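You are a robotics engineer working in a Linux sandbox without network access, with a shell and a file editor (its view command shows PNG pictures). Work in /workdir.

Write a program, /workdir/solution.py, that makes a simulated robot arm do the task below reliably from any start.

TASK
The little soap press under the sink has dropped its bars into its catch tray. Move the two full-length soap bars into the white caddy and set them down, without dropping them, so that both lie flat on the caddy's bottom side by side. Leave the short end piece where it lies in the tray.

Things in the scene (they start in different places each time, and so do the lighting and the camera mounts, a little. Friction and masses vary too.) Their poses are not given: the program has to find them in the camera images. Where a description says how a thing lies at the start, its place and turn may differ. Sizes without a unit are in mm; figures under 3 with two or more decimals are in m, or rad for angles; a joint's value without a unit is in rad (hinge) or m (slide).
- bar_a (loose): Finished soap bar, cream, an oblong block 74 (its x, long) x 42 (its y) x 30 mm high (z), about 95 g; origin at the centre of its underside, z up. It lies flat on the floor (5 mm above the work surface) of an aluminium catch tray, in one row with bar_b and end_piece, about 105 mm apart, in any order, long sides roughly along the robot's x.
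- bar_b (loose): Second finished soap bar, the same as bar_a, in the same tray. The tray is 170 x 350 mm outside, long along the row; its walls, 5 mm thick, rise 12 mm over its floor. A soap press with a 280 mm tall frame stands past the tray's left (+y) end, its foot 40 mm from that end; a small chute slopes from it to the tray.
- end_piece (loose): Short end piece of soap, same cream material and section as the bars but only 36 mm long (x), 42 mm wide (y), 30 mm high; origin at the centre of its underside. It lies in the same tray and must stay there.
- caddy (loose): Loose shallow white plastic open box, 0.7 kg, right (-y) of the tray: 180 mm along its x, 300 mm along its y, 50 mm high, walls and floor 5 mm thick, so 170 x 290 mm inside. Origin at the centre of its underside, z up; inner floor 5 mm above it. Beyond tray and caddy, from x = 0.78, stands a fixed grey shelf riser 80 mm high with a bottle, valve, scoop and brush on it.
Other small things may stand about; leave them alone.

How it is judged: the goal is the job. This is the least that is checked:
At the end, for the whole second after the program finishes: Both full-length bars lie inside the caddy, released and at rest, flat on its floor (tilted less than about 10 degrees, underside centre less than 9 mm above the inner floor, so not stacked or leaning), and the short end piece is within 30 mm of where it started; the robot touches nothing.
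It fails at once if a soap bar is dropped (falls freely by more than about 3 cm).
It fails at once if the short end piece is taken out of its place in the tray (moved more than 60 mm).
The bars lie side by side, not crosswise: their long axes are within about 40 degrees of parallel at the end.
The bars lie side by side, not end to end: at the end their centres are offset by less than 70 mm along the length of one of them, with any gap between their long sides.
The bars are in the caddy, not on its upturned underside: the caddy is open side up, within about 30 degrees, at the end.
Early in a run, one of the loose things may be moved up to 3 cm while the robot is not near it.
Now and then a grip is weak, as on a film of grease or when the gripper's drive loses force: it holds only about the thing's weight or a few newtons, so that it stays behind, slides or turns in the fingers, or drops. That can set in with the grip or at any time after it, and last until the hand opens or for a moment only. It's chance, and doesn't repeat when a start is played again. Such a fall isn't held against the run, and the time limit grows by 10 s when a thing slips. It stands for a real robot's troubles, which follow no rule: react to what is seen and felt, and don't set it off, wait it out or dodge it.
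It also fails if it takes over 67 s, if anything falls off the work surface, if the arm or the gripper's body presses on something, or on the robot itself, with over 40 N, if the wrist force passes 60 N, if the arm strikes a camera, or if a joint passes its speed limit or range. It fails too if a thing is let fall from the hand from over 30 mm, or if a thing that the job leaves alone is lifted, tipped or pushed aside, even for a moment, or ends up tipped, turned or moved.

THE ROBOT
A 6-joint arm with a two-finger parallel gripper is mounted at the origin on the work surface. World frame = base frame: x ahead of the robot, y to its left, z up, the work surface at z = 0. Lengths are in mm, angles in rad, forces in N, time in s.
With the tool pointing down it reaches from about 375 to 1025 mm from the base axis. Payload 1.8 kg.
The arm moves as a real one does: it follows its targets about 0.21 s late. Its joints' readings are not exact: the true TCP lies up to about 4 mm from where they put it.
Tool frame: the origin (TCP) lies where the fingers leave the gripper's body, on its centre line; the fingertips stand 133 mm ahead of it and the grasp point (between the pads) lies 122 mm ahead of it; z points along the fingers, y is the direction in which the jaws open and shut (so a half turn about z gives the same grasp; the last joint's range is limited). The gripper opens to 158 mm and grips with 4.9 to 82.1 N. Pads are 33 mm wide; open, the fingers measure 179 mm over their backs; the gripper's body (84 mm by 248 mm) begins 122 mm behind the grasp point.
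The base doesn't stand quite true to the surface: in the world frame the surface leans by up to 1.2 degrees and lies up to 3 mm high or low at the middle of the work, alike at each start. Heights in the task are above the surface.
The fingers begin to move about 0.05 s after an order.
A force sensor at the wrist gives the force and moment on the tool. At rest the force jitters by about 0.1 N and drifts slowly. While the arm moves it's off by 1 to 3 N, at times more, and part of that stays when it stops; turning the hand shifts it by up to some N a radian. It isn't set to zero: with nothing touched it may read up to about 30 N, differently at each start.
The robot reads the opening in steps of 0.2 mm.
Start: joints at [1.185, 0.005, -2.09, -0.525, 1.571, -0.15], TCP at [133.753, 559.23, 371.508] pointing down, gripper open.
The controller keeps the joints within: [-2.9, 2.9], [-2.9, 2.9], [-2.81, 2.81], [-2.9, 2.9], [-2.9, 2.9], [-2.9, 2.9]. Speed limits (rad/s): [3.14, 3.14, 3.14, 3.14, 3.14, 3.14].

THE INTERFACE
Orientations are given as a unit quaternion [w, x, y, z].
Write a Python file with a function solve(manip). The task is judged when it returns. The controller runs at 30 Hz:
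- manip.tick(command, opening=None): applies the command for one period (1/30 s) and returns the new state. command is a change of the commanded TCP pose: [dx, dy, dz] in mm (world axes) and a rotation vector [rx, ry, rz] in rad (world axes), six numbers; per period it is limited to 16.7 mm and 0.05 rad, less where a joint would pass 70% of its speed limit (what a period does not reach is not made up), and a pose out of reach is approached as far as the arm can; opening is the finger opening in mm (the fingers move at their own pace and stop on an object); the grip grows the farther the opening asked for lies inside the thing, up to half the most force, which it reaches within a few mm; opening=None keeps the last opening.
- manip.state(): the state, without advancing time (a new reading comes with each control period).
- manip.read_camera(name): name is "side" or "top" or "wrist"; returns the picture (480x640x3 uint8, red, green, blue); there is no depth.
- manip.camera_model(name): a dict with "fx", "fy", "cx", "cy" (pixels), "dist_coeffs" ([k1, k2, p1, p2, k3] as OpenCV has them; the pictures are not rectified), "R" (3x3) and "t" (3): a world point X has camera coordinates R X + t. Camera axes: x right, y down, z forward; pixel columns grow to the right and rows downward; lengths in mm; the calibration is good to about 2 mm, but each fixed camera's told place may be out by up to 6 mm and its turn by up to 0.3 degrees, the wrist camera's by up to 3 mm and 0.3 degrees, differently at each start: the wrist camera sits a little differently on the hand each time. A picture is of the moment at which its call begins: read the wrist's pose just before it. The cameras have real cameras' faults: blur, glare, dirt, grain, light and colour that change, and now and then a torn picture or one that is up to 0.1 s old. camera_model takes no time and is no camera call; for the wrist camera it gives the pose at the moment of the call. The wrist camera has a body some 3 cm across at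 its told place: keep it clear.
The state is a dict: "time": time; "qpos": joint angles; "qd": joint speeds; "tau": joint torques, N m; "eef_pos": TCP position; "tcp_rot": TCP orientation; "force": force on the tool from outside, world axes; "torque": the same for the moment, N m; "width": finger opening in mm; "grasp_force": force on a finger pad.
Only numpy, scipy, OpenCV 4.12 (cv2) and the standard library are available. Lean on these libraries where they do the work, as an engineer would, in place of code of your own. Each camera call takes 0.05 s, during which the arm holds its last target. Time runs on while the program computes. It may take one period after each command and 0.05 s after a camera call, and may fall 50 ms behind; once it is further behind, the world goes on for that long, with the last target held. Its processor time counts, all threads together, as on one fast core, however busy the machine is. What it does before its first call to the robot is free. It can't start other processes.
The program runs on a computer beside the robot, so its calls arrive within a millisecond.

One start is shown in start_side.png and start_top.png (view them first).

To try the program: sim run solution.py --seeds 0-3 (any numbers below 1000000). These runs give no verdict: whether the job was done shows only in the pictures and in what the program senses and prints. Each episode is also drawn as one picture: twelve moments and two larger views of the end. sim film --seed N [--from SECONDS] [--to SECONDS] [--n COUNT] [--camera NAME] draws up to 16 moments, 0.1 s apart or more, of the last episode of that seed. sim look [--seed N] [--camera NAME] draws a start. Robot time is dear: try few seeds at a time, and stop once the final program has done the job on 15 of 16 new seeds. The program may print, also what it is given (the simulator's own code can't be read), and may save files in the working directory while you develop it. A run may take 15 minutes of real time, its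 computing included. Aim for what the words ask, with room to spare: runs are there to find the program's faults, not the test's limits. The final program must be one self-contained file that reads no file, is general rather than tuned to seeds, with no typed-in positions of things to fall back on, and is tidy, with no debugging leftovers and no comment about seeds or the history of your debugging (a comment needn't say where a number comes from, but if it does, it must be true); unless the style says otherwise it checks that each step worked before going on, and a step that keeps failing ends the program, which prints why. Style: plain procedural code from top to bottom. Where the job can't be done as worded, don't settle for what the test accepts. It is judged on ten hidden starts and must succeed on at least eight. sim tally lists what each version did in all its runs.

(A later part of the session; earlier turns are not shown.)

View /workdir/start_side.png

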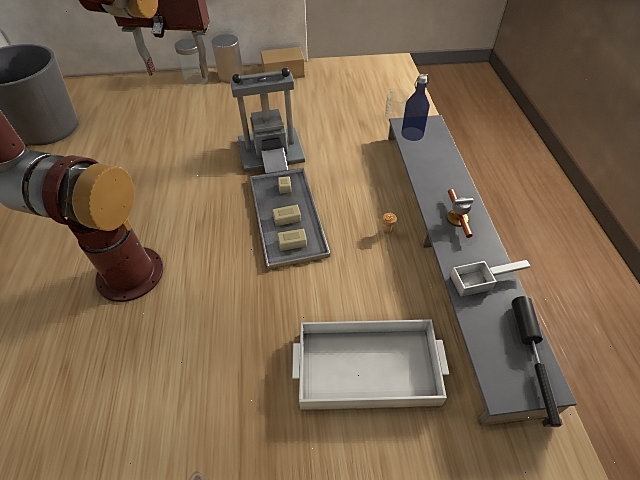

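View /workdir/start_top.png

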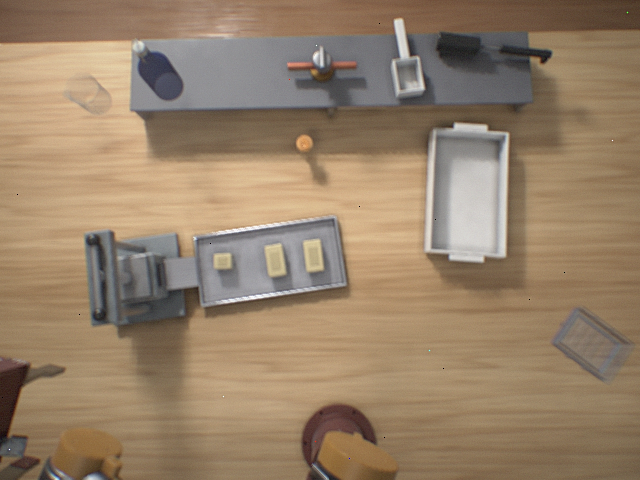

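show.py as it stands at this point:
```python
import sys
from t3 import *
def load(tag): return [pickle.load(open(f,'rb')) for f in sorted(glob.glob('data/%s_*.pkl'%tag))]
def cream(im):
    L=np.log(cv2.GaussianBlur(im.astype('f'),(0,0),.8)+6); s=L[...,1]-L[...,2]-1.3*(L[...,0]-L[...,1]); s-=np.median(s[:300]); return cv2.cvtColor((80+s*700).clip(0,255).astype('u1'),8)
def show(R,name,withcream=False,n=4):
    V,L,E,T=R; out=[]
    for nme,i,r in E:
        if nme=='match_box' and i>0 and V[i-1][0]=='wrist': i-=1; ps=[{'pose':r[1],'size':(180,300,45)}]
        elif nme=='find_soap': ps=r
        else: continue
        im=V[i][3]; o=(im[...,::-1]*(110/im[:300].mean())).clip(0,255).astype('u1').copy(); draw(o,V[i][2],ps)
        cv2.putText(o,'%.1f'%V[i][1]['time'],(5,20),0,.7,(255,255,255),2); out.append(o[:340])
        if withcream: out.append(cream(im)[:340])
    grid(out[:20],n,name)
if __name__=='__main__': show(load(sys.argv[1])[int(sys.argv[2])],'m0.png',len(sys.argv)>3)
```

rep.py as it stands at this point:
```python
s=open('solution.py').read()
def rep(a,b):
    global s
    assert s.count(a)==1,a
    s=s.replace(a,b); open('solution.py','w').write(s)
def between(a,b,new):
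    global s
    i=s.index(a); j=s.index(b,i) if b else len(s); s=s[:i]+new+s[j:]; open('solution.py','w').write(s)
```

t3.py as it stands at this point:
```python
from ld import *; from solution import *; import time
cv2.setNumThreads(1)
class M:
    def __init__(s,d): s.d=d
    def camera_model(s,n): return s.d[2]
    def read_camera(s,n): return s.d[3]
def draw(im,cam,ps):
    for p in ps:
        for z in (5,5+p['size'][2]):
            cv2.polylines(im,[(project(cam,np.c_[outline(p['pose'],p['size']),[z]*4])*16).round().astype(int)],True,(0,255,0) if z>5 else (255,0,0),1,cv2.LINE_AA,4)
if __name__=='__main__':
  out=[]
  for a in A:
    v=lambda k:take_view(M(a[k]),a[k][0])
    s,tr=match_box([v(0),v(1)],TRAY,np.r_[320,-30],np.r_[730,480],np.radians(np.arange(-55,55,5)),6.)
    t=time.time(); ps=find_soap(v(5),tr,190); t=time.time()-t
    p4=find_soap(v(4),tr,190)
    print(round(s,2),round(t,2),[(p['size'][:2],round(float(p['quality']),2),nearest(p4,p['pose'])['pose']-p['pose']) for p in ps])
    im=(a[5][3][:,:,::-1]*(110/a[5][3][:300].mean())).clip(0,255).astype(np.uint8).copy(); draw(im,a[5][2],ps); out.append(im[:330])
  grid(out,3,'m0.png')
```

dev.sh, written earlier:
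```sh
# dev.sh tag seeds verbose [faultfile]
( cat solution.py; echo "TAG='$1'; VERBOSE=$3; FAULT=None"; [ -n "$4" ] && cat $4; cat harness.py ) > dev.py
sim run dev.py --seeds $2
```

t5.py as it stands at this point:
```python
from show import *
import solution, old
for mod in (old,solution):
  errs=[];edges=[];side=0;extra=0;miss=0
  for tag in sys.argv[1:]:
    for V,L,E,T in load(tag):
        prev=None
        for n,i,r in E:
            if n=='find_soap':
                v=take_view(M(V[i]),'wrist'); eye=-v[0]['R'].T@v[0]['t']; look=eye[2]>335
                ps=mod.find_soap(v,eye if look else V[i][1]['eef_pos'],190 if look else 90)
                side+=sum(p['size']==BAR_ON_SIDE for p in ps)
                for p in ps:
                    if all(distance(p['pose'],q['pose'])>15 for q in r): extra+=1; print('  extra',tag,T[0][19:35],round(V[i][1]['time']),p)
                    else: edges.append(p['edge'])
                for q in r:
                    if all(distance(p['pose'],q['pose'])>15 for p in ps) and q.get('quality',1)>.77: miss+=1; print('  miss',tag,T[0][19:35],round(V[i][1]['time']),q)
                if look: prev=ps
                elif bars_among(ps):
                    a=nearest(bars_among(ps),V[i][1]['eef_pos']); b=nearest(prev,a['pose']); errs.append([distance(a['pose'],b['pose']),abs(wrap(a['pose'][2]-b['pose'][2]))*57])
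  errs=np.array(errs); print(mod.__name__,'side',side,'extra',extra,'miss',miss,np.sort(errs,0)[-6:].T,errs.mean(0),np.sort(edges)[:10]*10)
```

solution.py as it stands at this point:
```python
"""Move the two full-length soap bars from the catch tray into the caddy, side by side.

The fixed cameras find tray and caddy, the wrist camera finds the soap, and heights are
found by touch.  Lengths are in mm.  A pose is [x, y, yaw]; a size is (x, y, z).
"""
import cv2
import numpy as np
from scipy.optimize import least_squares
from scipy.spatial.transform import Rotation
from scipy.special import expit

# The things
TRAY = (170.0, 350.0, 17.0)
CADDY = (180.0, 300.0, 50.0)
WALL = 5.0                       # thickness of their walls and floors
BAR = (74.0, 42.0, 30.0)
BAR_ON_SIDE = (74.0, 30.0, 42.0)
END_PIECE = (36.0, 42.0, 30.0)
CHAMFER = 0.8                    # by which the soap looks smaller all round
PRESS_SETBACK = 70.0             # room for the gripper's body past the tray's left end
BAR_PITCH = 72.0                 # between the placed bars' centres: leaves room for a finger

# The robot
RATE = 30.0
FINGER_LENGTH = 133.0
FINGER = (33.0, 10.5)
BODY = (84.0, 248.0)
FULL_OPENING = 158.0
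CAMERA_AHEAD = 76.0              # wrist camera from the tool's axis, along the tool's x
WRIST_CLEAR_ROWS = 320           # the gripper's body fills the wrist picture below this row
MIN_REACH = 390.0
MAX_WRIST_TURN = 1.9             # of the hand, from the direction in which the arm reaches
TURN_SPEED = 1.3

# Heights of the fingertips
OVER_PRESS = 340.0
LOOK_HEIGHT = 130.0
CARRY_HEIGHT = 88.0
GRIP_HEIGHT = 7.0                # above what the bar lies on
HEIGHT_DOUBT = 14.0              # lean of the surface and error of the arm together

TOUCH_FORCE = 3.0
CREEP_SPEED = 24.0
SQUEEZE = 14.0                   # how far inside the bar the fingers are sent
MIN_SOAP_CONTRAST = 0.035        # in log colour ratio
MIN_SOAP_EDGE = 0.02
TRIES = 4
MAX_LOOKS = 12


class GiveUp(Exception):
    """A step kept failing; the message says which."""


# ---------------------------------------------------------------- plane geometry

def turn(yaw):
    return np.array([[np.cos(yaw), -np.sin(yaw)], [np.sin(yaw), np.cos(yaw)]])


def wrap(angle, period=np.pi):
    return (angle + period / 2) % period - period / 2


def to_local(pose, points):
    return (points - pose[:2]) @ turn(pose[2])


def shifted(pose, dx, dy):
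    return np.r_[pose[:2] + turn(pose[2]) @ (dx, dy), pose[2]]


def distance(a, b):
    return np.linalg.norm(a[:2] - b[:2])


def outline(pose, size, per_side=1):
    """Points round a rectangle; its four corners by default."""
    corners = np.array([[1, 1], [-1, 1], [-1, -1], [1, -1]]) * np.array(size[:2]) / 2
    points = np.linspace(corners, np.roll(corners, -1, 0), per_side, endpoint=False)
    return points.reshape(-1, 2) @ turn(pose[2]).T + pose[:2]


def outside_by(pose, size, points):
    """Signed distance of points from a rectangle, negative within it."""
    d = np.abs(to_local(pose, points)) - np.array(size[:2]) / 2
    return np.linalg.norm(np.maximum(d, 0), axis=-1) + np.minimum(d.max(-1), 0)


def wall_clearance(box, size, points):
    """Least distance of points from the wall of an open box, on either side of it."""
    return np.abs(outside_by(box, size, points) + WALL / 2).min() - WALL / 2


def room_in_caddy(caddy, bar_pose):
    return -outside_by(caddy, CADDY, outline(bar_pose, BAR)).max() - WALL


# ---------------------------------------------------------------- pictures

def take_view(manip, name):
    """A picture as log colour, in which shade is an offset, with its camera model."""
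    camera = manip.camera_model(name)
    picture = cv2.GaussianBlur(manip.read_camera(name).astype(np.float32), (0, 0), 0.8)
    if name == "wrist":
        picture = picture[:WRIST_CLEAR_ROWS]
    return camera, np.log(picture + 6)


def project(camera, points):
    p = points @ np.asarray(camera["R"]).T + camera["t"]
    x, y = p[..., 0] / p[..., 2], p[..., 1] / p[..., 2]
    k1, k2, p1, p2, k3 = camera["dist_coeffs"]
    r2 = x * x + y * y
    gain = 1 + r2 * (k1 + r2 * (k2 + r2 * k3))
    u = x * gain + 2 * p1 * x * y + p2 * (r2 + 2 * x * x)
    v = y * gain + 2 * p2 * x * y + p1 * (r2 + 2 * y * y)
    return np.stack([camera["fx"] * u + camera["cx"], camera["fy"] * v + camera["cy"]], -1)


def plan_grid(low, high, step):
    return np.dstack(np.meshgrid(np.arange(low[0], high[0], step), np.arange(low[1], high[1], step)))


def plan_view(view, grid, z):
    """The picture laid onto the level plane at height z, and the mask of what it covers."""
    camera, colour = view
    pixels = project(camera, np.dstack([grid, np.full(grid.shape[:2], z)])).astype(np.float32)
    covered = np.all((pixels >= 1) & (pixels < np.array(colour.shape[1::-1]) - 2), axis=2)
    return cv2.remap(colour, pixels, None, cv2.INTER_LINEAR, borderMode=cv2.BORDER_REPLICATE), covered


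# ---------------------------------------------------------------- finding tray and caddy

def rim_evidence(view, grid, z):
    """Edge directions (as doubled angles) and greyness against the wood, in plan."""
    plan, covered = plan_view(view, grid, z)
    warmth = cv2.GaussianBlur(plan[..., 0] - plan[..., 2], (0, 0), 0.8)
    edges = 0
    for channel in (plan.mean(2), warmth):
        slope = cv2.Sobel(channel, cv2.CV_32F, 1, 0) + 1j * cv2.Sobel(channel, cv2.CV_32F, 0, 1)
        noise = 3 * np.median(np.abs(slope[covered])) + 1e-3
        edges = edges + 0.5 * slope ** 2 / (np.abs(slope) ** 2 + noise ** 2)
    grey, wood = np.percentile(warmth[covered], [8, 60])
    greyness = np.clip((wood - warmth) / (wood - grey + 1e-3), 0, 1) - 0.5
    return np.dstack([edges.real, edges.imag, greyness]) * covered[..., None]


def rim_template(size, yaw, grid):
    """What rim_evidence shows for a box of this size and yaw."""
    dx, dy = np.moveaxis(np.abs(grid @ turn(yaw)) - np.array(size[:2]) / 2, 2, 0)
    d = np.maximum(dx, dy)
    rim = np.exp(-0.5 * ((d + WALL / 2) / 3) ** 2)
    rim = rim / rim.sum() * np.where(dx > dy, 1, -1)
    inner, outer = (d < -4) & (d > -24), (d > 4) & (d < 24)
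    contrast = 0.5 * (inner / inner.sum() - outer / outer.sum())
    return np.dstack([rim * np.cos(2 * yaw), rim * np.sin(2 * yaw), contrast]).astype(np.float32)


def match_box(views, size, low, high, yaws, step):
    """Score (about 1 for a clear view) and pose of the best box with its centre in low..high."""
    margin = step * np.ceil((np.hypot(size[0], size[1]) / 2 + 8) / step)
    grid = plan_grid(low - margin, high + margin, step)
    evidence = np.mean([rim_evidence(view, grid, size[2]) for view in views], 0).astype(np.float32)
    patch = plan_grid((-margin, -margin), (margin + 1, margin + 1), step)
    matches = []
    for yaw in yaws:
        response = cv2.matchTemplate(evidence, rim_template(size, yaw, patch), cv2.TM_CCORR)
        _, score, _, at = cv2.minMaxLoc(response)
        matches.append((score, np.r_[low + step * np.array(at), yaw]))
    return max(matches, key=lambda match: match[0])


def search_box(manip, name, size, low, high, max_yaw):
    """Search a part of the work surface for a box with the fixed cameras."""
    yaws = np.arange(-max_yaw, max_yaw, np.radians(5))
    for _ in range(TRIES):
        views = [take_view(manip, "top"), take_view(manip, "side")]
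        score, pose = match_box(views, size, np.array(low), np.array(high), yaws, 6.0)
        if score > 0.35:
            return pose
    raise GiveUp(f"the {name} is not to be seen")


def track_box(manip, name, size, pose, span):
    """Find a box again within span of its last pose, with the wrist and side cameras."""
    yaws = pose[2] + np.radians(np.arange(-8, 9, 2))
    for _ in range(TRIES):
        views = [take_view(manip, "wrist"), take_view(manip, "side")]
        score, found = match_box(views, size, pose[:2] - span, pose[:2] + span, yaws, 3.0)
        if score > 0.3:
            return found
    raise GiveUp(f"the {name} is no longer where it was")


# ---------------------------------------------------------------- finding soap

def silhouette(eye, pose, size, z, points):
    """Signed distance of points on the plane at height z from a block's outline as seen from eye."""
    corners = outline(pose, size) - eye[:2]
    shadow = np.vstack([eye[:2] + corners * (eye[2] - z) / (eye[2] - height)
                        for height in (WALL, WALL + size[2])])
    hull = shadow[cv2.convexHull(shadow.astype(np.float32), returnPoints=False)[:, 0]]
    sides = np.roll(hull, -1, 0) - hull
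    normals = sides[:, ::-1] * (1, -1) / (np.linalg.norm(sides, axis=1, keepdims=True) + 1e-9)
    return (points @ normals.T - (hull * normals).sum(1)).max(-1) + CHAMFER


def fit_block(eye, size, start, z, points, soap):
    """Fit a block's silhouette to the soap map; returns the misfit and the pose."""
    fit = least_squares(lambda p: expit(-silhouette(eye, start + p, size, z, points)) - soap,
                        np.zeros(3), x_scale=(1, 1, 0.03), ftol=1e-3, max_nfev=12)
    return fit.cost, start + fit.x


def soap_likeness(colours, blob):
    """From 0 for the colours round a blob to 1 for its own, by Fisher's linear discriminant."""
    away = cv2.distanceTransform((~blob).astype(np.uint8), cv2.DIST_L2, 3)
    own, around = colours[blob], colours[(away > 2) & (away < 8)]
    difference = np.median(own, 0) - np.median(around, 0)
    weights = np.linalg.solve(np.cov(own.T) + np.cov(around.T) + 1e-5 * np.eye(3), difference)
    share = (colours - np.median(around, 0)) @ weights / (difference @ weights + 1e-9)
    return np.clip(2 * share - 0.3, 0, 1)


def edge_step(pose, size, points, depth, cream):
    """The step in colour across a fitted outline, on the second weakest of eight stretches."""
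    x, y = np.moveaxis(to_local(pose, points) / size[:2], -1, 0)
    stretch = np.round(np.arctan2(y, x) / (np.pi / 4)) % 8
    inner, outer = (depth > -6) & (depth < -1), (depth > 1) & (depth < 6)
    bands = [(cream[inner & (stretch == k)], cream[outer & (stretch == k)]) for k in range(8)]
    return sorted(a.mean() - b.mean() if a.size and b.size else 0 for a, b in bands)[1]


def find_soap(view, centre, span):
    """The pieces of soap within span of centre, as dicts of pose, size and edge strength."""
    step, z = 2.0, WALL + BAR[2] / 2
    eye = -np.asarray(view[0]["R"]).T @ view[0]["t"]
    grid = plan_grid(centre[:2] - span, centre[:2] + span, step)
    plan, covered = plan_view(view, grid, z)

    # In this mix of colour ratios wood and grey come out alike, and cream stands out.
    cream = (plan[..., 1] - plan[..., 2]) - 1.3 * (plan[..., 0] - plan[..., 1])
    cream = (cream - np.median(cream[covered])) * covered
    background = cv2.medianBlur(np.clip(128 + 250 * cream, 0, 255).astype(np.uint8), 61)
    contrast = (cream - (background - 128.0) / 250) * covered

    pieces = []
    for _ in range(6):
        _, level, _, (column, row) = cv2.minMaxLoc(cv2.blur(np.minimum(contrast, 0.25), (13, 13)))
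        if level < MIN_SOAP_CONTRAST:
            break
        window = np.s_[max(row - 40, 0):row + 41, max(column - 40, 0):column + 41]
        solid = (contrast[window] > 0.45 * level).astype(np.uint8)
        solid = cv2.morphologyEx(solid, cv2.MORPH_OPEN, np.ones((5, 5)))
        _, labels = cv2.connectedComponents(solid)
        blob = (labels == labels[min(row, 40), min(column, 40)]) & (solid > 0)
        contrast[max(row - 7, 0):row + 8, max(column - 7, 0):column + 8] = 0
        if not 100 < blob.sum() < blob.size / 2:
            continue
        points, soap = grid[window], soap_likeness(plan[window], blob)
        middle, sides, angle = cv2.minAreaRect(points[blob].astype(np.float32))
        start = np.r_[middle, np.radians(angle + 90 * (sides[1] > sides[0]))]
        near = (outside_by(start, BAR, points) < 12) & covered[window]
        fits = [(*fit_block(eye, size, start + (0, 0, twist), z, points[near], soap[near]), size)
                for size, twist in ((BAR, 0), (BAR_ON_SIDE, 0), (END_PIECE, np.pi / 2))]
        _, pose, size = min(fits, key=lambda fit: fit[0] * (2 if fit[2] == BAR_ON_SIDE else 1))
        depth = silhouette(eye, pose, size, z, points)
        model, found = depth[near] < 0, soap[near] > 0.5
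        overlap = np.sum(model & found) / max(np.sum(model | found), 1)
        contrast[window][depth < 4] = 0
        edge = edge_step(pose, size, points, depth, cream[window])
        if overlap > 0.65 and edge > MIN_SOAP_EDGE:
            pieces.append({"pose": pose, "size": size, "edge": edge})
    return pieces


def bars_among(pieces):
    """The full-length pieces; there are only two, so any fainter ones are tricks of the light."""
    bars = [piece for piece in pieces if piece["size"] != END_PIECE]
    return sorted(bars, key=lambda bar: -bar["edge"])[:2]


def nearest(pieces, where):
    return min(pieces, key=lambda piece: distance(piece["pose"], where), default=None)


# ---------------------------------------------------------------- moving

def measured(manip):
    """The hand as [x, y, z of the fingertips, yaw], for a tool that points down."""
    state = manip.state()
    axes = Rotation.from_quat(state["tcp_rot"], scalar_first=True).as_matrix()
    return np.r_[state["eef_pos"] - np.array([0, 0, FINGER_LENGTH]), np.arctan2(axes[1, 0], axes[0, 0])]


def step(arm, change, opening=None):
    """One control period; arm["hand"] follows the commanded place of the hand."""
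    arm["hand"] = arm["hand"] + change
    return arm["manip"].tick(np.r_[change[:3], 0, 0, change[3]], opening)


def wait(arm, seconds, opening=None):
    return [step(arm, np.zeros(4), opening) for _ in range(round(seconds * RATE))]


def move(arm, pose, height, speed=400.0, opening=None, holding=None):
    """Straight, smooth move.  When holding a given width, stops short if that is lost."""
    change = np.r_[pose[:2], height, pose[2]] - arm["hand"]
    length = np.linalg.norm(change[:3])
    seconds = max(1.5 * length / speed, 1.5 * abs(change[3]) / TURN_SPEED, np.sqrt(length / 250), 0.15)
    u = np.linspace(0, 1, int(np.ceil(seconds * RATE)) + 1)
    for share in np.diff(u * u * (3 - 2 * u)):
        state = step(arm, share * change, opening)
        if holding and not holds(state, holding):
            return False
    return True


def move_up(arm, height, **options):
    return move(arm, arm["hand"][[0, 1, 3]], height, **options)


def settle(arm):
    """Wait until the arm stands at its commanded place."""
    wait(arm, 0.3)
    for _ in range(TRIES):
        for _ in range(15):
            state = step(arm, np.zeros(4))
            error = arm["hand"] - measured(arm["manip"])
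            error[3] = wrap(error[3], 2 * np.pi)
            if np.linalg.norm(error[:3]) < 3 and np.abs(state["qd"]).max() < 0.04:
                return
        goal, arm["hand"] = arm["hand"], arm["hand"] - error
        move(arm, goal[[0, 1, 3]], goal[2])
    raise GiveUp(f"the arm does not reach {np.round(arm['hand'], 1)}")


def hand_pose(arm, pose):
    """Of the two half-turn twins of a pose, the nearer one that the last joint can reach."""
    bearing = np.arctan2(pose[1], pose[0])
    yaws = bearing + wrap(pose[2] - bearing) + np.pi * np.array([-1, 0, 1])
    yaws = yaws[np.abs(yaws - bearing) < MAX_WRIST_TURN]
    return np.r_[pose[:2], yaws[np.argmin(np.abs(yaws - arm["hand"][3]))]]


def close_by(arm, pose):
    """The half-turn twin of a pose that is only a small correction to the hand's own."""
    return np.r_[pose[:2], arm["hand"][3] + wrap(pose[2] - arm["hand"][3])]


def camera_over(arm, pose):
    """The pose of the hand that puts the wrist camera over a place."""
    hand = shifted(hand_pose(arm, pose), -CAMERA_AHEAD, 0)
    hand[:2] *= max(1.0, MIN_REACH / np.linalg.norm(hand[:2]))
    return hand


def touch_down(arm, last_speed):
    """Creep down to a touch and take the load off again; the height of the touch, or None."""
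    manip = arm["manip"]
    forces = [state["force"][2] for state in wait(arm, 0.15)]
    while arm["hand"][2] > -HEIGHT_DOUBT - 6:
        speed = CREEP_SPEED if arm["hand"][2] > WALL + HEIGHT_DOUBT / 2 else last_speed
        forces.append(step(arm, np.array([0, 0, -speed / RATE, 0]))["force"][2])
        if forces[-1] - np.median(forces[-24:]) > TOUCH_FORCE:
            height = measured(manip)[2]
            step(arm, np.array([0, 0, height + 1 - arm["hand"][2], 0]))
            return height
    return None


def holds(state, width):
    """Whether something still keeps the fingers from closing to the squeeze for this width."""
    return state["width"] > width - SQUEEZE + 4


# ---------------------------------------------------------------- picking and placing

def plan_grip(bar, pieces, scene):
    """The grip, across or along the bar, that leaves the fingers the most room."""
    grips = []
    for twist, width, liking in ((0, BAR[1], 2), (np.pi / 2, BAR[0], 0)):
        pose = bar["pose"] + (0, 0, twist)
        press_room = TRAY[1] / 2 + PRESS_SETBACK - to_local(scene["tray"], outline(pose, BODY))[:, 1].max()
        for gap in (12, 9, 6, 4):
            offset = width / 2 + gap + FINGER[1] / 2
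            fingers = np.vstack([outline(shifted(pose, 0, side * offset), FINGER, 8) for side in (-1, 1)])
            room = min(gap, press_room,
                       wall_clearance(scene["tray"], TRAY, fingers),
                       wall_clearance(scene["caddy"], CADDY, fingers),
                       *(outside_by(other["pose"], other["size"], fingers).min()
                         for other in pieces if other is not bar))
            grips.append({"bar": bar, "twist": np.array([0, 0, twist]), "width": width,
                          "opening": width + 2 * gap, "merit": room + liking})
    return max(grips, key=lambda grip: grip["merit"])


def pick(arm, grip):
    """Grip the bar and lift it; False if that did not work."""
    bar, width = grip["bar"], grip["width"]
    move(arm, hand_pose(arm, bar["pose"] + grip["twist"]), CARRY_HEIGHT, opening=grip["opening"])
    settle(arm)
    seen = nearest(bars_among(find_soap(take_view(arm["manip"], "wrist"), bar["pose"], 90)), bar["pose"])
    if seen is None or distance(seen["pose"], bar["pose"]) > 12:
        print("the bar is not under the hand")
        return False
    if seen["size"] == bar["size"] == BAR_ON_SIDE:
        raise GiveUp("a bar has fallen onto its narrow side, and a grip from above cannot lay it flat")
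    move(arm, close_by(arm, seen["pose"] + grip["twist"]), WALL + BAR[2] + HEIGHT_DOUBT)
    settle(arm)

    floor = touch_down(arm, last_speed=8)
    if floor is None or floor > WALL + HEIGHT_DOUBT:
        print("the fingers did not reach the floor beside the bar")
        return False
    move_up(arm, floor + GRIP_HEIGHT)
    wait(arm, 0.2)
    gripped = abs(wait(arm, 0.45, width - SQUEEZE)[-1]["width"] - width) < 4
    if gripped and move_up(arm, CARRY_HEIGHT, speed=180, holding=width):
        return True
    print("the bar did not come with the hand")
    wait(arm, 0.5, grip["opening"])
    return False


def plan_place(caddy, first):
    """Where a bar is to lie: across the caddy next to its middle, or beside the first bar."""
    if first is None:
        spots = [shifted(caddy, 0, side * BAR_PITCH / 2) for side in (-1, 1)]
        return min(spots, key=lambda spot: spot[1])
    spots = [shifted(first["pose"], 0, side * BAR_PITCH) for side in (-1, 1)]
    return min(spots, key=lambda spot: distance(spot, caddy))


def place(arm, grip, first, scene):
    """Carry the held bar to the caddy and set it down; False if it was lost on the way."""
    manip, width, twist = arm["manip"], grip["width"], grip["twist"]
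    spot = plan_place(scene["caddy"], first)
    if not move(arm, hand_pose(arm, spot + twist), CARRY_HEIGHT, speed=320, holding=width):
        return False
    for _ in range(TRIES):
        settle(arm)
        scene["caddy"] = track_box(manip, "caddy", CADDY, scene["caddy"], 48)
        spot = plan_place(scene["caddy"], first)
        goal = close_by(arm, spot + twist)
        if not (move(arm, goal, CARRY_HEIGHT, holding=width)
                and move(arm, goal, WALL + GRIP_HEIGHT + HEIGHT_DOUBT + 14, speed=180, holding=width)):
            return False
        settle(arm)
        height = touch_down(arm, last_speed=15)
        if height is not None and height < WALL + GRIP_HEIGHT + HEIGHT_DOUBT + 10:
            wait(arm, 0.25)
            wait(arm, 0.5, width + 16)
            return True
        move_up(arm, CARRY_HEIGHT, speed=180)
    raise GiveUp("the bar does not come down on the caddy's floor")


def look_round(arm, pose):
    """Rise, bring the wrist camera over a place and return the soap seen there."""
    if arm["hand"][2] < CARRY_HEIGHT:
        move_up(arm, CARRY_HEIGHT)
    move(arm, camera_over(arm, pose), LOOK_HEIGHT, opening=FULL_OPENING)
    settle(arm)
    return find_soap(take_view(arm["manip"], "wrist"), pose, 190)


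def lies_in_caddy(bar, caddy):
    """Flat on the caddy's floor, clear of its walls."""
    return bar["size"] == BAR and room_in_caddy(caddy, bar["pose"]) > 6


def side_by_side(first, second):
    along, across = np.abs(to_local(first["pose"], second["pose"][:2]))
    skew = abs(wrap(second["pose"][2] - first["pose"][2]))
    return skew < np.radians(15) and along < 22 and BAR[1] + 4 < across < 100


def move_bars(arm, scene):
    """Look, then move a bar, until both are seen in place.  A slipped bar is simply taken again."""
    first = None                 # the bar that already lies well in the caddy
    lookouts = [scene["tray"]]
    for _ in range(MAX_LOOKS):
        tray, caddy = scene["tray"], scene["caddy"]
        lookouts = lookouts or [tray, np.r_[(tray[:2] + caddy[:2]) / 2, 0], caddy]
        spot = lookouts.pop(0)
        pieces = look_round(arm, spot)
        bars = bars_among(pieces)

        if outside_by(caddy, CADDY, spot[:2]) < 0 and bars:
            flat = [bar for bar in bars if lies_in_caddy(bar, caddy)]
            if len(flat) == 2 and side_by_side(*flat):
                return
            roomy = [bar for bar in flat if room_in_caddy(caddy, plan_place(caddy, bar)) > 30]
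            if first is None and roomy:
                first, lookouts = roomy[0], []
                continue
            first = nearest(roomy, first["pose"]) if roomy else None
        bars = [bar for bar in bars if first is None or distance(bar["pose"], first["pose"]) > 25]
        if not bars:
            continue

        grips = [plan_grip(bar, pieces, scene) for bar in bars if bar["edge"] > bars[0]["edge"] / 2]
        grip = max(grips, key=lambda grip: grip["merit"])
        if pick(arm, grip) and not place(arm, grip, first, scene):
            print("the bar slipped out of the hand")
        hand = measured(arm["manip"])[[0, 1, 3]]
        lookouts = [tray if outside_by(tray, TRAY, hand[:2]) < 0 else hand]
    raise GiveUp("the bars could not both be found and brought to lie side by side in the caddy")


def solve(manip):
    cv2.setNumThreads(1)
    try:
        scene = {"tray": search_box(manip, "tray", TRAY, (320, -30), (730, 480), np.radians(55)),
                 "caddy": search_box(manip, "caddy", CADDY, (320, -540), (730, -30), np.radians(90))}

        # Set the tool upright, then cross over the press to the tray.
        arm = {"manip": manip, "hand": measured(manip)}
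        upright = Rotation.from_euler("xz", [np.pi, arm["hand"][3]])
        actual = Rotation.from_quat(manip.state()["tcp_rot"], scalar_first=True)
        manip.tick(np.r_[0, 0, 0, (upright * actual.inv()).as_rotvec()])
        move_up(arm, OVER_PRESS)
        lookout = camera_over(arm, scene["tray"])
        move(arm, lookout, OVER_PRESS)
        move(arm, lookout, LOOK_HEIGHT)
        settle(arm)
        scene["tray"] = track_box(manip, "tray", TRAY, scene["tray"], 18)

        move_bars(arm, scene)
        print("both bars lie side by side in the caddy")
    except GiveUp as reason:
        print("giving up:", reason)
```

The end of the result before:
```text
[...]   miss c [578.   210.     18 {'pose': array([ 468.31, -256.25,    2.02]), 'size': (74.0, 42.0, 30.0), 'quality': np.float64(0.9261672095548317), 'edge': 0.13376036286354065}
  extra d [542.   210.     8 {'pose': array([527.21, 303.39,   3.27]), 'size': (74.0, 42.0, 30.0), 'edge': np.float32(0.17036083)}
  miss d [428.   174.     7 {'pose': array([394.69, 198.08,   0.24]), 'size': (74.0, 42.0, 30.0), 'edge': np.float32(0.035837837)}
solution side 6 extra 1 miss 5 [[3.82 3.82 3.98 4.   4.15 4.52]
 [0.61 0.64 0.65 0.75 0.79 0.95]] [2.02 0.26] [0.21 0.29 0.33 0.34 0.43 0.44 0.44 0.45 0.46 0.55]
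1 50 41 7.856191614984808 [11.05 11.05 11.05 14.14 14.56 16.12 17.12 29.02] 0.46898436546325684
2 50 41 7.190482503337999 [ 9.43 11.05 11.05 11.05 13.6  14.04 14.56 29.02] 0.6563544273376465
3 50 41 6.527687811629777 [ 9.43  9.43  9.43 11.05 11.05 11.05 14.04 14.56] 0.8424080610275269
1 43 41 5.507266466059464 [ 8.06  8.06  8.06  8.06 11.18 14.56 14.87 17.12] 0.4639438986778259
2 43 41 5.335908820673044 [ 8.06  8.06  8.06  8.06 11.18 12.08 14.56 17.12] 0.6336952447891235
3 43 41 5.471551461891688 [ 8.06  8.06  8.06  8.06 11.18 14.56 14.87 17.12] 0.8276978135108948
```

```bash
cd /workdir; cat > t7.py <<'E'
from show import *
import solution
S0=solution.soap_likeness; out=[]
def S(c,b):
    r=S0(c,b); z=np.zeros((81,243,3),'u1'); h,w=b.shape
    z[:h,:w]=(np.exp(c[...,::-1]-c.mean())*120).clip(0,255); z[:h,81:81+w]=b[...,None]*255; z[:h,162:162+w]=r[...,None]*255; out.append(cv2.resize(z,None,fx=2,fy=2)); return r
solution.soap_likeness=S
for tag,key,t in (('b','[524.   354.',39),('c','[578.   210.',18),('d','[428.   174.',7)):
    V=[r for r in load(tag) if key in r[3][0]][0][0]; d=[v for v in V if v[0]=='wrist' and round(v[1]['time'])==t][0]
    v=take_view(M(d),'wrist'); eye=-v[0]['R'].T@v[0]['t']; look=eye[2]>335
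    print(find_soap(v,eye if look else d[1]['eef_pos'],190 if look else 90),len(out))
grid(out,4,'m0.png')
T0=solution.rim_template
sets=[a[:2] for a in A]+[r[0][:2] for t in 'cd' for r in load(t)][2:]
for a in sets:
    vs=[take_view(M(d),d[0]) for d in a]; res=[]
    for w in (1,3):
        solution.rim_template=lambda *a:T0(*a)*np.float32([1,1,w])
        res.append([match_box(vs,TRAY,np.r_[320,-30],np.r_[730,480],np.radians(np.arange(-55,55,5)),6.),match_box(vs,CADDY,np.r_[320,-540],np.r_[730,-30],np.radians(np.arange(-90,90,5)),6.)])
    print([(round(res[1][k][0],2),res[1][k][1]-res[0][k][1]) for k in (0,1)])
E
python3 t7.py
```

View /workdir/m0.png

```text
[{'pose': array([ 578.04, -403.94,    0.2 ]), 'size': (74.0, 42.0, 30.0), 'edge': np.float32(0.020738594)}, {'pose': array([ 556.1 , -319.77,    0.23]), 'size': (74.0, 42.0, 30.0), 'edge': np.float32(0.06342897)}] 5
[] 8
[] 10
[(1.68, array([0., 0., 0.])), (1.62, array([0., 0., 0.]))]
[(1.6, array([0., 0., 0.])), (1.5, array([  6., -18.,   0.]))]
[(1.83, array([0., 0., 0.])), (1.75, array([0., 0., 0.]))]
[(1.88, array([0., 0., 0.])), (1.77, array([0., 0., 0.]))]
[(1.72, array([6., 6., 0.])), (1.62, array([0., 0., 0.]))]
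[(1.81, array([0., 0., 0.])), (1.75, array([0., 0., 0.]))]
[(2.0, array([0., 0., 0.])), (1.56, array([0., 0., 0.]))]
[(1.8, array([0., 0., 0.])), (1.6, array([0., 0., 0.]))]
[(1.41, array([0., 0., 0.])), (0.94, array([0., 0., 0.]))]
[(1.86, array([0., 0., 0.])), (1.56, array([0., 0., 0.]))]
[(1.57, array([0., 0., 0.])), (1.48, array([ 0., -6.,  0.]))]
[(1.8, array([0., 0., 0.])), (1.7, array([0., 0., 0.]))]
[(1.41, array([0., 0., 0.])), (0.94, array([0., 0., 0.]))]
[(1.8, array([0., 0., 0.])), (1.7, array([0., 0., 0.]))]
[(1.79, array([0., 0., 0.])), (1.46, array([0., 0., 0.]))]
[(1.78, array([0., 0., 0.])), (1.63, array([0., 0., 0.]))]
[(1.67, array([0., 0., 0.])), (1.71, array([0., 0., 0.]))]
[(1.86, array([0., 0., 0.])), (1.47, array([0., 0., 0.]))]
[(1.86, array([0., 0., 0.])), (1.64, array([0., 0., 0.]))]
[(1.71, array([0., 0., 0.])), (1.69, array([0., 6., 0.]))]
[(1.53, array([0., 0., 0.])), (1.61, array([0., 0., 0.]))]
[(1.72, array([0., 0., 0.])), (1.59, array([0., 0., 0.]))]
```

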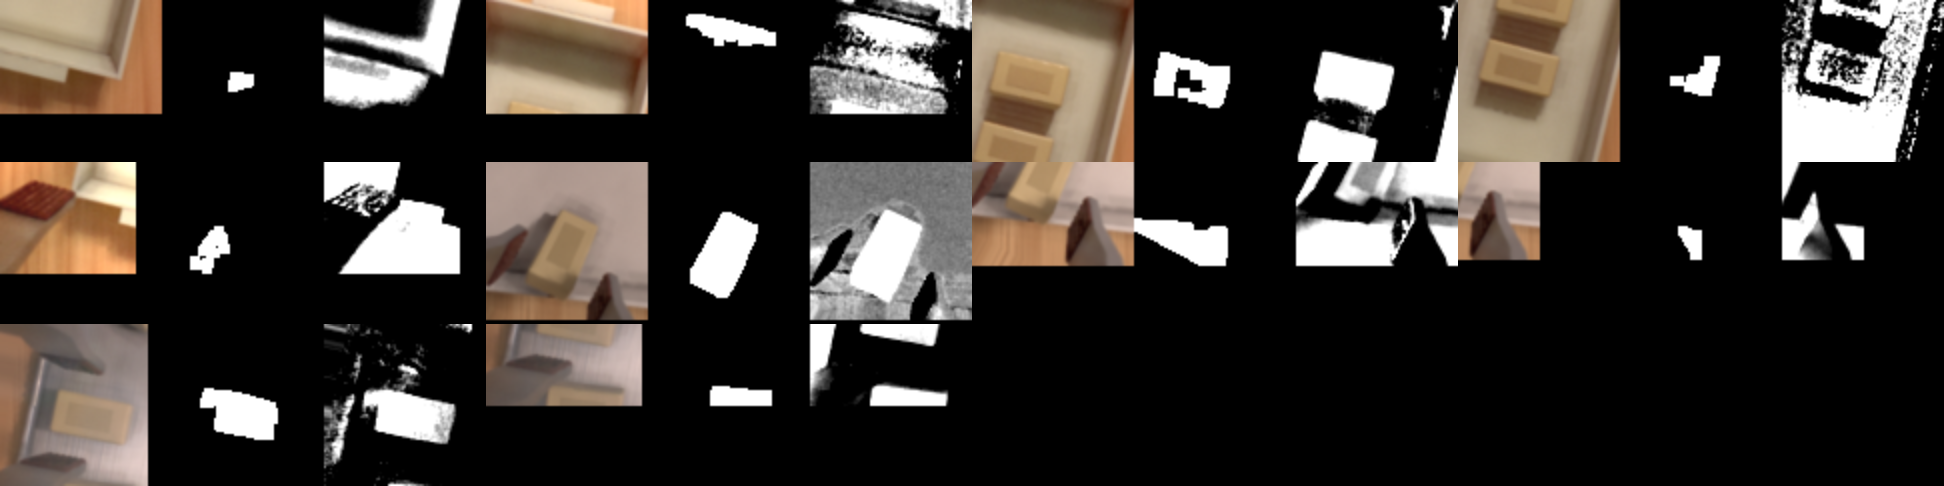

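```bash
cd /workdir; cp old.py solution.py; python3 - <<'E'
from rep import *
between('def fit_block','def edge_step','''def fit_block(eye, guesses, z, points, soap):
    """Fit the guessed (size, pose) blocks to a soap map; the best one's overlap with it, size and pose."""
    fits = []
    for size, start in guesses:
        fit = least_squares(lambda p: expit(-silhouette(eye, start + p, size, z, points)) - soap,
                            np.zeros(3), x_scale=(1, 1, 0.03), ftol=1e-3, max_nfev=12)
        fits.append((fit.cost * (2 if size == BAR_ON_SIDE else 1), size, start + fit.x))
    _, size, pose = min(fits, key=lambda fit: fit[0])
    model, found = silhouette(eye, pose, size, z, points) < 0, soap > 0.5
    return np.sum(model & found) / max(np.sum(model | found), 1), size, pose


def soap_likeness(colours, depth):
    """From 0 for the colours round an outline to 1 for those in it, by Fisher's linear discriminant."""
    own, around = colours[depth < -2], colours[(depth > 3) & (depth < 12)]
    if min(len(own), len(around)) < 20:
        return np.zeros(len(colours))
    difference = np.median(own, 0) - np.median(around, 0)
    weights = np.linalg.solve(np.cov(own.T) + np.cov(around.T) + 1e-5 * np.eye(3), difference)
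    share = (colours - np.median(around, 0)) @ weights / (difference @ weights + 1e-9)
    return np.clip(3 * share - 0.9, 0, 1)


''')
between('''        near = (outside_by(start, BAR, points) < 12)''','''        contrast[window][depth < 4]''','''        near = (outside_by(start, BAR, points) < 14) & covered[window]
        guesses = [(BAR, start), (BAR_ON_SIDE, start), (END_PIECE, start + (0, 0, np.pi / 2))]
        overlap, size, pose = fit_block(eye, guesses, z, points[near], soap[near])

        # Glare and shade fray the outline: fit again with the colours learnt from this very piece.
        depth = silhouette(eye, pose, size, z, points)
        near = (depth < 14) & covered[window]
        guesses = [(END_PIECE, pose)] if size == END_PIECE else [(BAR, pose), (BAR_ON_SIDE, pose)]
        if overlap > 0.55:
            refit = fit_block(eye, guesses, z, points[near], soap_likeness(plan[window][near], depth[near]))
            overlap, size, pose = max((overlap, size, pose), refit, key=lambda fit: fit[0])

        depth = silhouette(eye, pose, size, z, points)
''')
rep('contrast = 0.5 * (inner','contrast = 1.5 * (inner')
rep('Score (about 1 for a clear view)','Score (about 1.7 for a clear view)')
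rep('score > 0.35','score > MIN_BOX_SCORE'); rep('score > 0.3:','score > MIN_BOX_SCORE:')
rep('MIN_SOAP_CONTRAST = 0.035 ','MIN_BOX_SCORE = 0.5\nMIN_SOAP_CONTRAST = 0.035 ')
E
python3 t5.py a b c d; python3 t3.py 2>&1 | tail -1
```

```text
  miss a [524.   354.     7 {'pose': array([530.34, 349.86,   3.04]), 'size': (36.0, 42.0, 30.0), 'quality': np.float64(0.825503355704698)}
  miss a [584.   258.     6 {'pose': array([555.83, 152.82,   2.97]), 'size': (36.0, 42.0, 30.0), 'quality': np.float64(0.9259259259259259)}
  extra c [452.   228.     32 {'pose': array([709.92,  67.85,   4.58]), 'size': (36.0, 42.0, 30.0), 'edge': np.float32(0.021642132)}
  extra d [542.   210.     8 {'pose': array([528.04, 303.67,   0.14]), 'size': (74.0, 42.0, 30.0), 'edge': np.float32(0.15832394)}
old side 8 extra 2 miss 2 [[ 3.5   3.88  4.21  4.67  5.13 10.57]
 [ 1.15  1.29  1.34  1.46  2.    2.93]] [2.3  0.48] [0.26 0.31 0.33 0.36 0.36 0.4  0.41 0.43 0.43 0.45]
  miss a [524.   354.     7 {'pose': array([530.34, 349.86,   3.04]), 'size': (36.0, 42.0, 30.0), 'quality': np.float64(0.825503355704698)}
  miss a [584.   258.     6 {'pose': array([555.83, 152.82,   2.97]), 'size': (36.0, 42.0, 30.0), 'quality': np.float64(0.9259259259259259)}
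  miss b [416.   222.     6 {'pose': array([444.67, 127.48,   4.69]), 'size': (36.0, 42.0, 30.0), 'quality': np.float64(0.864406779661017), 'edge': 0.032662443816661835}
  extra c [452.   228.     32 {'pose': array([713.73,  67.17,   4.58]), 'size': (36.0, 42.0, 30.0), 'edge': np.float32(0.032913122)}
  extra d [542.   210.     8 {'pose': array([527.12, 303.52,   0.13]), 'size': (74.0, 42.0, 30.0), 'edge': np.float32(0.17072994)}
  miss d [428.   174.     7 {'pose': array([394.69, 198.08,   0.24]), 'size': (74.0, 42.0, 30.0), 'edge': np.float32(0.035837837)}
solution side 6 extra 2 miss 4 [[3.71 3.86 3.91 4.19 4.44 4.98]
 [0.63 0.72 0.86 1.14 1.61 2.52]] [2.1  0.36] [0.21 0.25 0.33 0.37 0.42 0.42 0.43 0.46 0.48 0.5 ]
KeyError: 'quality'
```

```bash
cd /workdir; python3 - <<'E'
from rep import *
rep('''        edge = edge_step(pose, size, points, depth, cream[window])
''','''        edge = max(edge_step(pose, size, points, depth, hue[window]) for hue in (cream, yellow / 2))
''')
rep('''    # In this mix of colour ratios wood and grey come out alike, and cream stands out.
    cream = (plan[..., 1] - plan[..., 2]) - 1.3 * (plan[..., 0] - plan[..., 1])
''','''    # In this mix of colour ratios wood and grey come out alike, and cream stands out.
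    red, yellow = plan[..., 0] - plan[..., 1], plan[..., 1] - plan[..., 2]
    cream = yellow - 1.3 * red
''')
rep('def edge_step(pose, size, points, depth, cream)','def edge_step(pose, size, points, depth, hue)')
rep('[(cream[inner & (stretch == k)], cream[outer & (stretch == k)])','[(hue[inner & (stretch == k)], hue[outer & (stretch == k)])')
rep('MIN_SOAP_EDGE = 0.02','MIN_SOAP_EDGE = 0.025')
E
sed -i 's/for mod in (old,solution)/for mod in (solution,)/' t5.py; python3 t5.py a b c d
```

```text
  miss a [524.   354.     7 {'pose': array([530.34, 349.86,   3.04]), 'size': (36.0, 42.0, 30.0), 'quality': np.float64(0.825503355704698)}
  miss a [584.   258.     6 {'pose': array([555.83, 152.82,   2.97]), 'size': (36.0, 42.0, 30.0), 'quality': np.float64(0.9259259259259259)}
  miss b [416.   222.     6 {'pose': array([444.67, 127.48,   4.69]), 'size': (36.0, 42.0, 30.0), 'quality': np.float64(0.864406779661017), 'edge': 0.032662443816661835}
  extra c [452.   228.     32 {'pose': array([713.73,  67.17,   4.58]), 'size': (36.0, 42.0, 30.0), 'edge': np.float32(0.032913122)}
  extra d [542.   210.     8 {'pose': array([527.12, 303.52,   0.13]), 'size': (74.0, 42.0, 30.0), 'edge': np.float32(0.17072994)}
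  miss d [428.   174.     7 {'pose': array([394.69, 198.08,   0.24]), 'size': (74.0, 42.0, 30.0), 'edge': np.float32(0.035837837)}
solution side 6 extra 2 miss 4 [[3.71 3.86 3.91 4.19 4.44 4.98]
 [0.63 0.72 0.86 1.14 1.61 2.52]] [2.09 0.37] [0.33 0.37 0.42 0.42 0.43 0.48 0.5  0.56 0.57 0.57]
```

```bash
cd /workdir; python3 -c "
from show import *
import solution
F0=solution.fit_block; E0=solution.edge_step; out=[]
def F(eye,g,z,p,s):
    r=F0(eye,g,z,p,s); print(g[0][1],r); im=np.zeros((100,100),'u1'); q=((p-p.mean(0))/2+50).astype(int); im[q[:,1],q[:,0]]=40+s*215; out.append(cv2.resize(im,None,fx=3,fy=3)); return r
def E(*a): r=E0(*a); print('e',r); return r
solution.fit_block=F; solution.edge_step=E
V=[r for r in load('d') if '[428.   174.' in r[3][0]][0][0]; d=[v for v in V if v[0]=='wrist' and round(v[1]['time'])==7][0]
print(find_soap(take_view(M(d),'wrist'),d[1]['eef_pos'],90)); grid(out,5,'m0.png')"
```

View /workdir/m0.png

```text
[394.   198.85   0.2 ] (np.float64(0.7830957230142567), (74.0, 42.0, 30.0), array([394.6 , 198.  ,   0.24]))
[394.6  198.     0.24] (np.float64(0.8093306288032455), (74.0, 42.0, 30.0), array([399.47, 199.51,   0.22]))
e 0.011325266
e 0.015797399
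[410.62 277.78   3.14] (np.float64(0.9307479224376731), (74.0, 42.0, 30.0), array([411.5 , 293.41,   3.22]))
[411.5  293.41   3.22] (np.float64(0.9552238805970149), (74.0, 42.0, 30.0), array([411.85, 294.46,   3.27]))
e 0
e 0
[]
```

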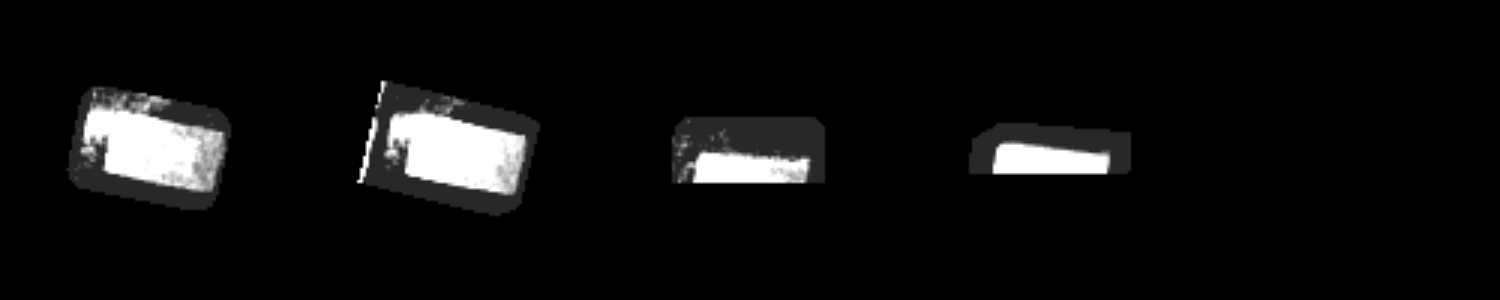

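```bash
cd /workdir; python3 - <<'E'
from rep import *
between('''        # Glare and shade''','''        depth = silhouette(eye, pose, size, z, points)
        contrast''','''        # Glare and shade fray the outline: fit again with the colours learnt from this very piece.
        for _ in range(3 if overlap > 0.55 else 0):
            depth = silhouette(eye, pose, size, z, points)
            near = (depth < 14) & covered[window]
            guesses = [(END_PIECE, pose)] if size == END_PIECE else [(BAR, pose), (BAR_ON_SIDE, pose)]
            refit = fit_block(eye, guesses, z, points[near], soap_likeness(plan[window][near], depth[near]))
            shift = distance(refit[2], pose)
            if refit[0] < overlap:
                break
            overlap, size, pose = refit
            if shift < 1.5:
                break

''')
rep('''    if seen is None or distance''','''    if seen is None and bar["edge"] > 2 * MIN_SOAP_EDGE and bar["size"] == BAR:
        seen = bar               # hidden by glare now, but seen clearly a moment ago
    if seen is None or distance''')
E
python3 t5.py a b c d | tail -5; awk 'length>110' solution.py; bash dev.sh e 102,104,105,106 1 2>&1 | grep -v -e drawn -e plan_grip
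```

```text
  miss a [584.   258.     6 {'pose': array([555.83, 152.82,   2.97]), 'size': (36.0, 42.0, 30.0), 'quality': np.float64(0.9259259259259259)}
  miss b [416.   222.     6 {'pose': array([444.67, 127.48,   4.69]), 'size': (36.0, 42.0, 30.0), 'quality': np.float64(0.864406779661017), 'edge': 0.032662443816661835}
  extra d [542.   210.     8 {'pose': array([527.12, 303.52,   0.13]), 'size': (74.0, 42.0, 30.0), 'edge': np.float32(0.17072994)}
solution side 6 extra 1 miss 3 [[3.71 3.86 3.91 4.19 4.44 4.98]
 [0.63 0.72 0.86 1.14 1.61 2.52]] [2.08 0.37] [0.27 0.33 0.37 0.42 0.42 0.43 0.48 0.5  0.56 0.57]
seed 102: ran (42.33 s, 1.17 s of it while the program computed)
  peaks (forces smoothed over 0.04 s; joint_speed as a share of its limit): {'wrist_N': 13.13, 'joint_speed': 0.34}
  printed:
    0.3 match_box 1.72 [428.   174.     0.17]
    0.7 match_box 1.59 [ 506.   -318.      0.26]
    5.4 match_box 1.64 [425.   174.     0.21]
    6.1 find_soap {[450.89  86.11   3.66] 36x42 0.11087911} {[404.86 201.12   0.2 ] 74x42 0.118100025} {[411.43 289.29   0.11] 74x42 0.084559724}
    7.2 find_soap {[394.08 197.85   0.25] 74x42 0.03810983}
    11.1 touch_down 1.90
    15.7 match_box 0.96 [ 482.   -324.      0.23]
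    19.1 touch_down 1.64
    21.5 find_soap {[ 502.99 -358.11    0.24] 74x42 0.07152557}
    24.1 find_soap {[450.14  87.19   3.62] 36x42 0.06751321} {[411.27 289.41   0.12] 74x42 0.058351014}
    26.2 find_soap {[409.29 293.33   0.12] 74x42 0.09769714}
    30.0 touch_down 2.44
    35.5 match_box 1.17 [ 482.   -327.      0.23]
    38.6 touch_down 2.72
    41.0 find_soap {[ 486.98 -288.09    0.23] 74x42 0.100113586} {[ 500.71 -356.85    0.18] 74x42 0.057513885}
    both bars lie side by side in the caddy
seed 104: ran (41.46 s, 1.79 s of it while the program computed)
  peaks (forces smoothed over 0.04 s; joint_speed as a share of its limit): {'wrist_N': 11.81, 'joint_speed': 0.38}
  printed:
    0.3 match_box 1.84 [602.   234.    -0.17]
    0.7 match_box 1.75 [ 608.   -312.      0.26]
    5.6 match_box 1.85 [605.   234.    -0.17]
    6.4 find_soap {[615.06 335.73   2.39] 74x42 0.1580572} {[587.9  133.35   2.96] 36x42 0.08724847} {[601.08 216.54   3.14] 74x42 0.121026404}
    7.7 find_soap {[615.59 334.45   2.4 ] 74x42 0.17073886}
    11.2 touch_down 4.64
    16.4 match_box 0.87 [ 590.   -327.      0.26]
    19.8 touch_down 1.71
    22.4 find_soap {[ 599.93 -362.61    0.26] 74x42 0.12615916}
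    25.3 find_soap {[587.82 133.21   2.96] 36x42 0.08737073} {[601.09 216.59   3.14] 74x42 0.11390028}
    26.4 find_soap {[601.55 215.49   3.15] 74x42 0.15862545}
    30.1 touch_down 3.34
    34.4 match_box 1.00 [ 587.   -327.      0.26]
    37.5 touch_down 2.60
    40.1 find_soap {[ 582.06 -293.7     0.26] 74x42 0.11467348} {[ 602.96 -360.58    0.28] 74x42 0.0306966}
    both bars lie side by side in the caddy
seed 105: ran (41.64 s, 1.27 s of it while the program computed)
  peaks (forces smoothed over 0.04 s; joint_speed as a share of its limit): {'wrist_N': 19.86, 'joint_speed': 0.45}
  printed:
    0.3 match_box 1.55 [566.   294.    -0.09]
    0.7 match_box 1.13 [ 590.  -294.    -1.4]
    5.4 match_box 1.59 [563.   291.    -0.12]
    6.1 find_soap {[530.8  205.91   1.32] 74x42 0.094710216} {[585.41 389.64   0.1 ] 74x42 0.07790859} {[567.66 287.54   3.05] 36x42 0.10579135}
    8.3 find_soap {[532.13 209.41   1.33] 74x42 0.09820169}
    12.1 touch_down 2.24
    17.3 match_box 1.01 [ 593.  -285.    -1.4]
    20.0 touch_down 8.01
    22.4 find_soap {[ 555.48 -292.09    1.75] 74x42 0.08888192}
    24.9 find_soap {[585.34 389.63   0.11] 74x42 0.07704473} {[567.53 287.52   3.04] 36x42 0.10193585}
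    26.1 find_soap {[587.78 388.81   0.11] 74x42 0.098393105}
    29.6 touch_down 4.87
    34.8 match_box 1.19 [ 596.  -285.    -1.4]
    37.9 touch_down 2.92
    40.3 find_soap {[ 557.41 -292.5     1.76] 74x42 0.07271803} {[ 624.26 -280.13    1.76] 74x42 0.08856182}
    both bars lie side by side in the caddy
seed 106: ran (41.27 s, 1.1 s of it while the program computed)
  peaks (forces smoothed over 0.04 s; joint_speed as a share of its limit): {'wrist_N': 13.3, 'joint_speed': 0.52}
  printed:
    0.3 match_box 1.74 [518. 288.   0.]
    0.7 match_box 1.69 [ 548.  -204.     1.4]
    5.3 match_box 1.62 [515.   297.    -0.03]
    6.0 find_soap {[519.81 396.34   1.75] 74x42 0.12670872} {[527.66 191.94   2.86] 36x42 0.116640985} {[526.92 272.22   3.02] 74x42 0.14027958}
    7.2 find_soap {[528.13 271.17   3.02] 74x42 0.13827746}
    10.8 touch_down 3.50
    15.1 match_box 1.15 [ 575.  -210.     1.4]
    18.2 touch_down 4.36
    20.6 find_soap {[ 612.08 -216.29    1.4 ] 74x42 0.09921551}
    23.3 find_soap {[519.8  396.36   1.75] 74x42 0.13251285} {[527.56 191.8    2.86] 36x42 0.12387918}
    25.9 find_soap {[519.31 397.1    1.75] 74x42 0.113471575}
    29.5 touch_down 4.04
    34.4 match_box 1.13 [ 575.  -210.     1.4]
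    37.5 touch_down 2.64
    39.9 find_soap {[ 543.1  -204.06    1.4 ] 74x42 0.096033186} {[ 611.09 -216.12    1.4 ] 74x42 0.07706976}
    both bars lie side by side in the caddy
4 run
```

```bash
cd /workdir; python3 - <<'E'
from rep import *
rep('''    if seen is None and bar["edge"] > 2 * MIN_SOAP_EDGE and bar["size"] == BAR:
        seen = bar               # hidden by glare now, but seen clearly a moment ago
''','''    if bar["size"] == BAR and bar["edge"] > 2 * (seen["edge"] if seen else MIN_SOAP_EDGE):
        seen = bar               # under glare now, but seen clearly a moment ago
''')
E
python3 -c "
from show import *
Rs=load('e')
R=[r for r in Rs if '[602.' in r[3][0]][0]; im=R[0][-1][3]; o=(im[...,::-1]*(110/im[:300].mean())).clip(0,255).astype('u1').copy(); o2=o.copy(); draw(o2,R[0][-1][2],R[2][-1][2])
grid([cv2.resize(x[80:280,180:460],None,fx=2,fy=2) for x in (o,o2,cream(im))],3,'m0.png')
R=[r for r in Rs if '[566.' in r[3][0]][0]
for s,c,o in R[1]:
    if (19.85<s['time']<20.3) or (12.5<s['time']<19.9 and s['grasp_force']<38): print('%.2f z=%.2f'%(s['time'],s['eef_pos'][2]-133),s['force'],o,'%.1f %.1f'%(s['width'],s['grasp_force']))
" | tail -40
```

View /workdir/m0.png

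```text
12.51 z=5.84 [5.64 3.01 8.02] 28.0 66.0 0.0
12.54 z=6.30 [5.69 2.48 8.4 ] 28.0 64.9 0.0
12.57 z=6.79 [5.74 2.6  8.37] 28.0 59.6 0.0
12.61 z=7.21 [5.4  3.55 8.43] 28.0 51.8 0.0
12.64 z=7.44 [5.16 3.51 7.64] 28.0 43.0 0.0
15.18 z=87.45 [8.24 0.64 9.36] None 41.9 23.1
15.21 z=87.49 [8.89 0.71 7.62] None 42.0 9.0
15.24 z=87.49 [9.42 0.01 8.2 ] None 42.0 6.8
19.87 z=10.03 [ 5.46 -3.45  7.06] None 41.9 41.0
19.90 z=9.51 [ 5.99 -3.75  7.25] None 41.9 41.0
19.93 z=8.99 [ 5.73 -3.72  6.93] None 41.9 41.0
19.97 z=8.48 [ 5.73 -3.42  7.03] None 41.9 41.0
20.00 z=8.01 [ 4.42 -2.98 10.83] None 41.9 41.1
20.03 z=7.99 [ 4.   -3.05 10.75] None 41.9 41.1
20.07 z=7.99 [ 5.41 -3.68 12.45] None 41.9 41.0
20.10 z=7.96 [ 5.44 -3.71 12.97] None 41.9 41.1
20.13 z=8.05 [ 5.31 -3.61 10.63] None 41.9 41.1
20.17 z=7.99 [ 5.29 -3.9  12.29] None 41.9 41.1
20.20 z=8.01 [ 5.24 -3.87 11.6 ] None 41.9 41.0
20.23 z=8.01 [ 5.5  -3.71 11.92] None 41.9 41.0
20.27 z=7.99 [ 5.28 -3.57 12.29] None 41.9 41.0
```

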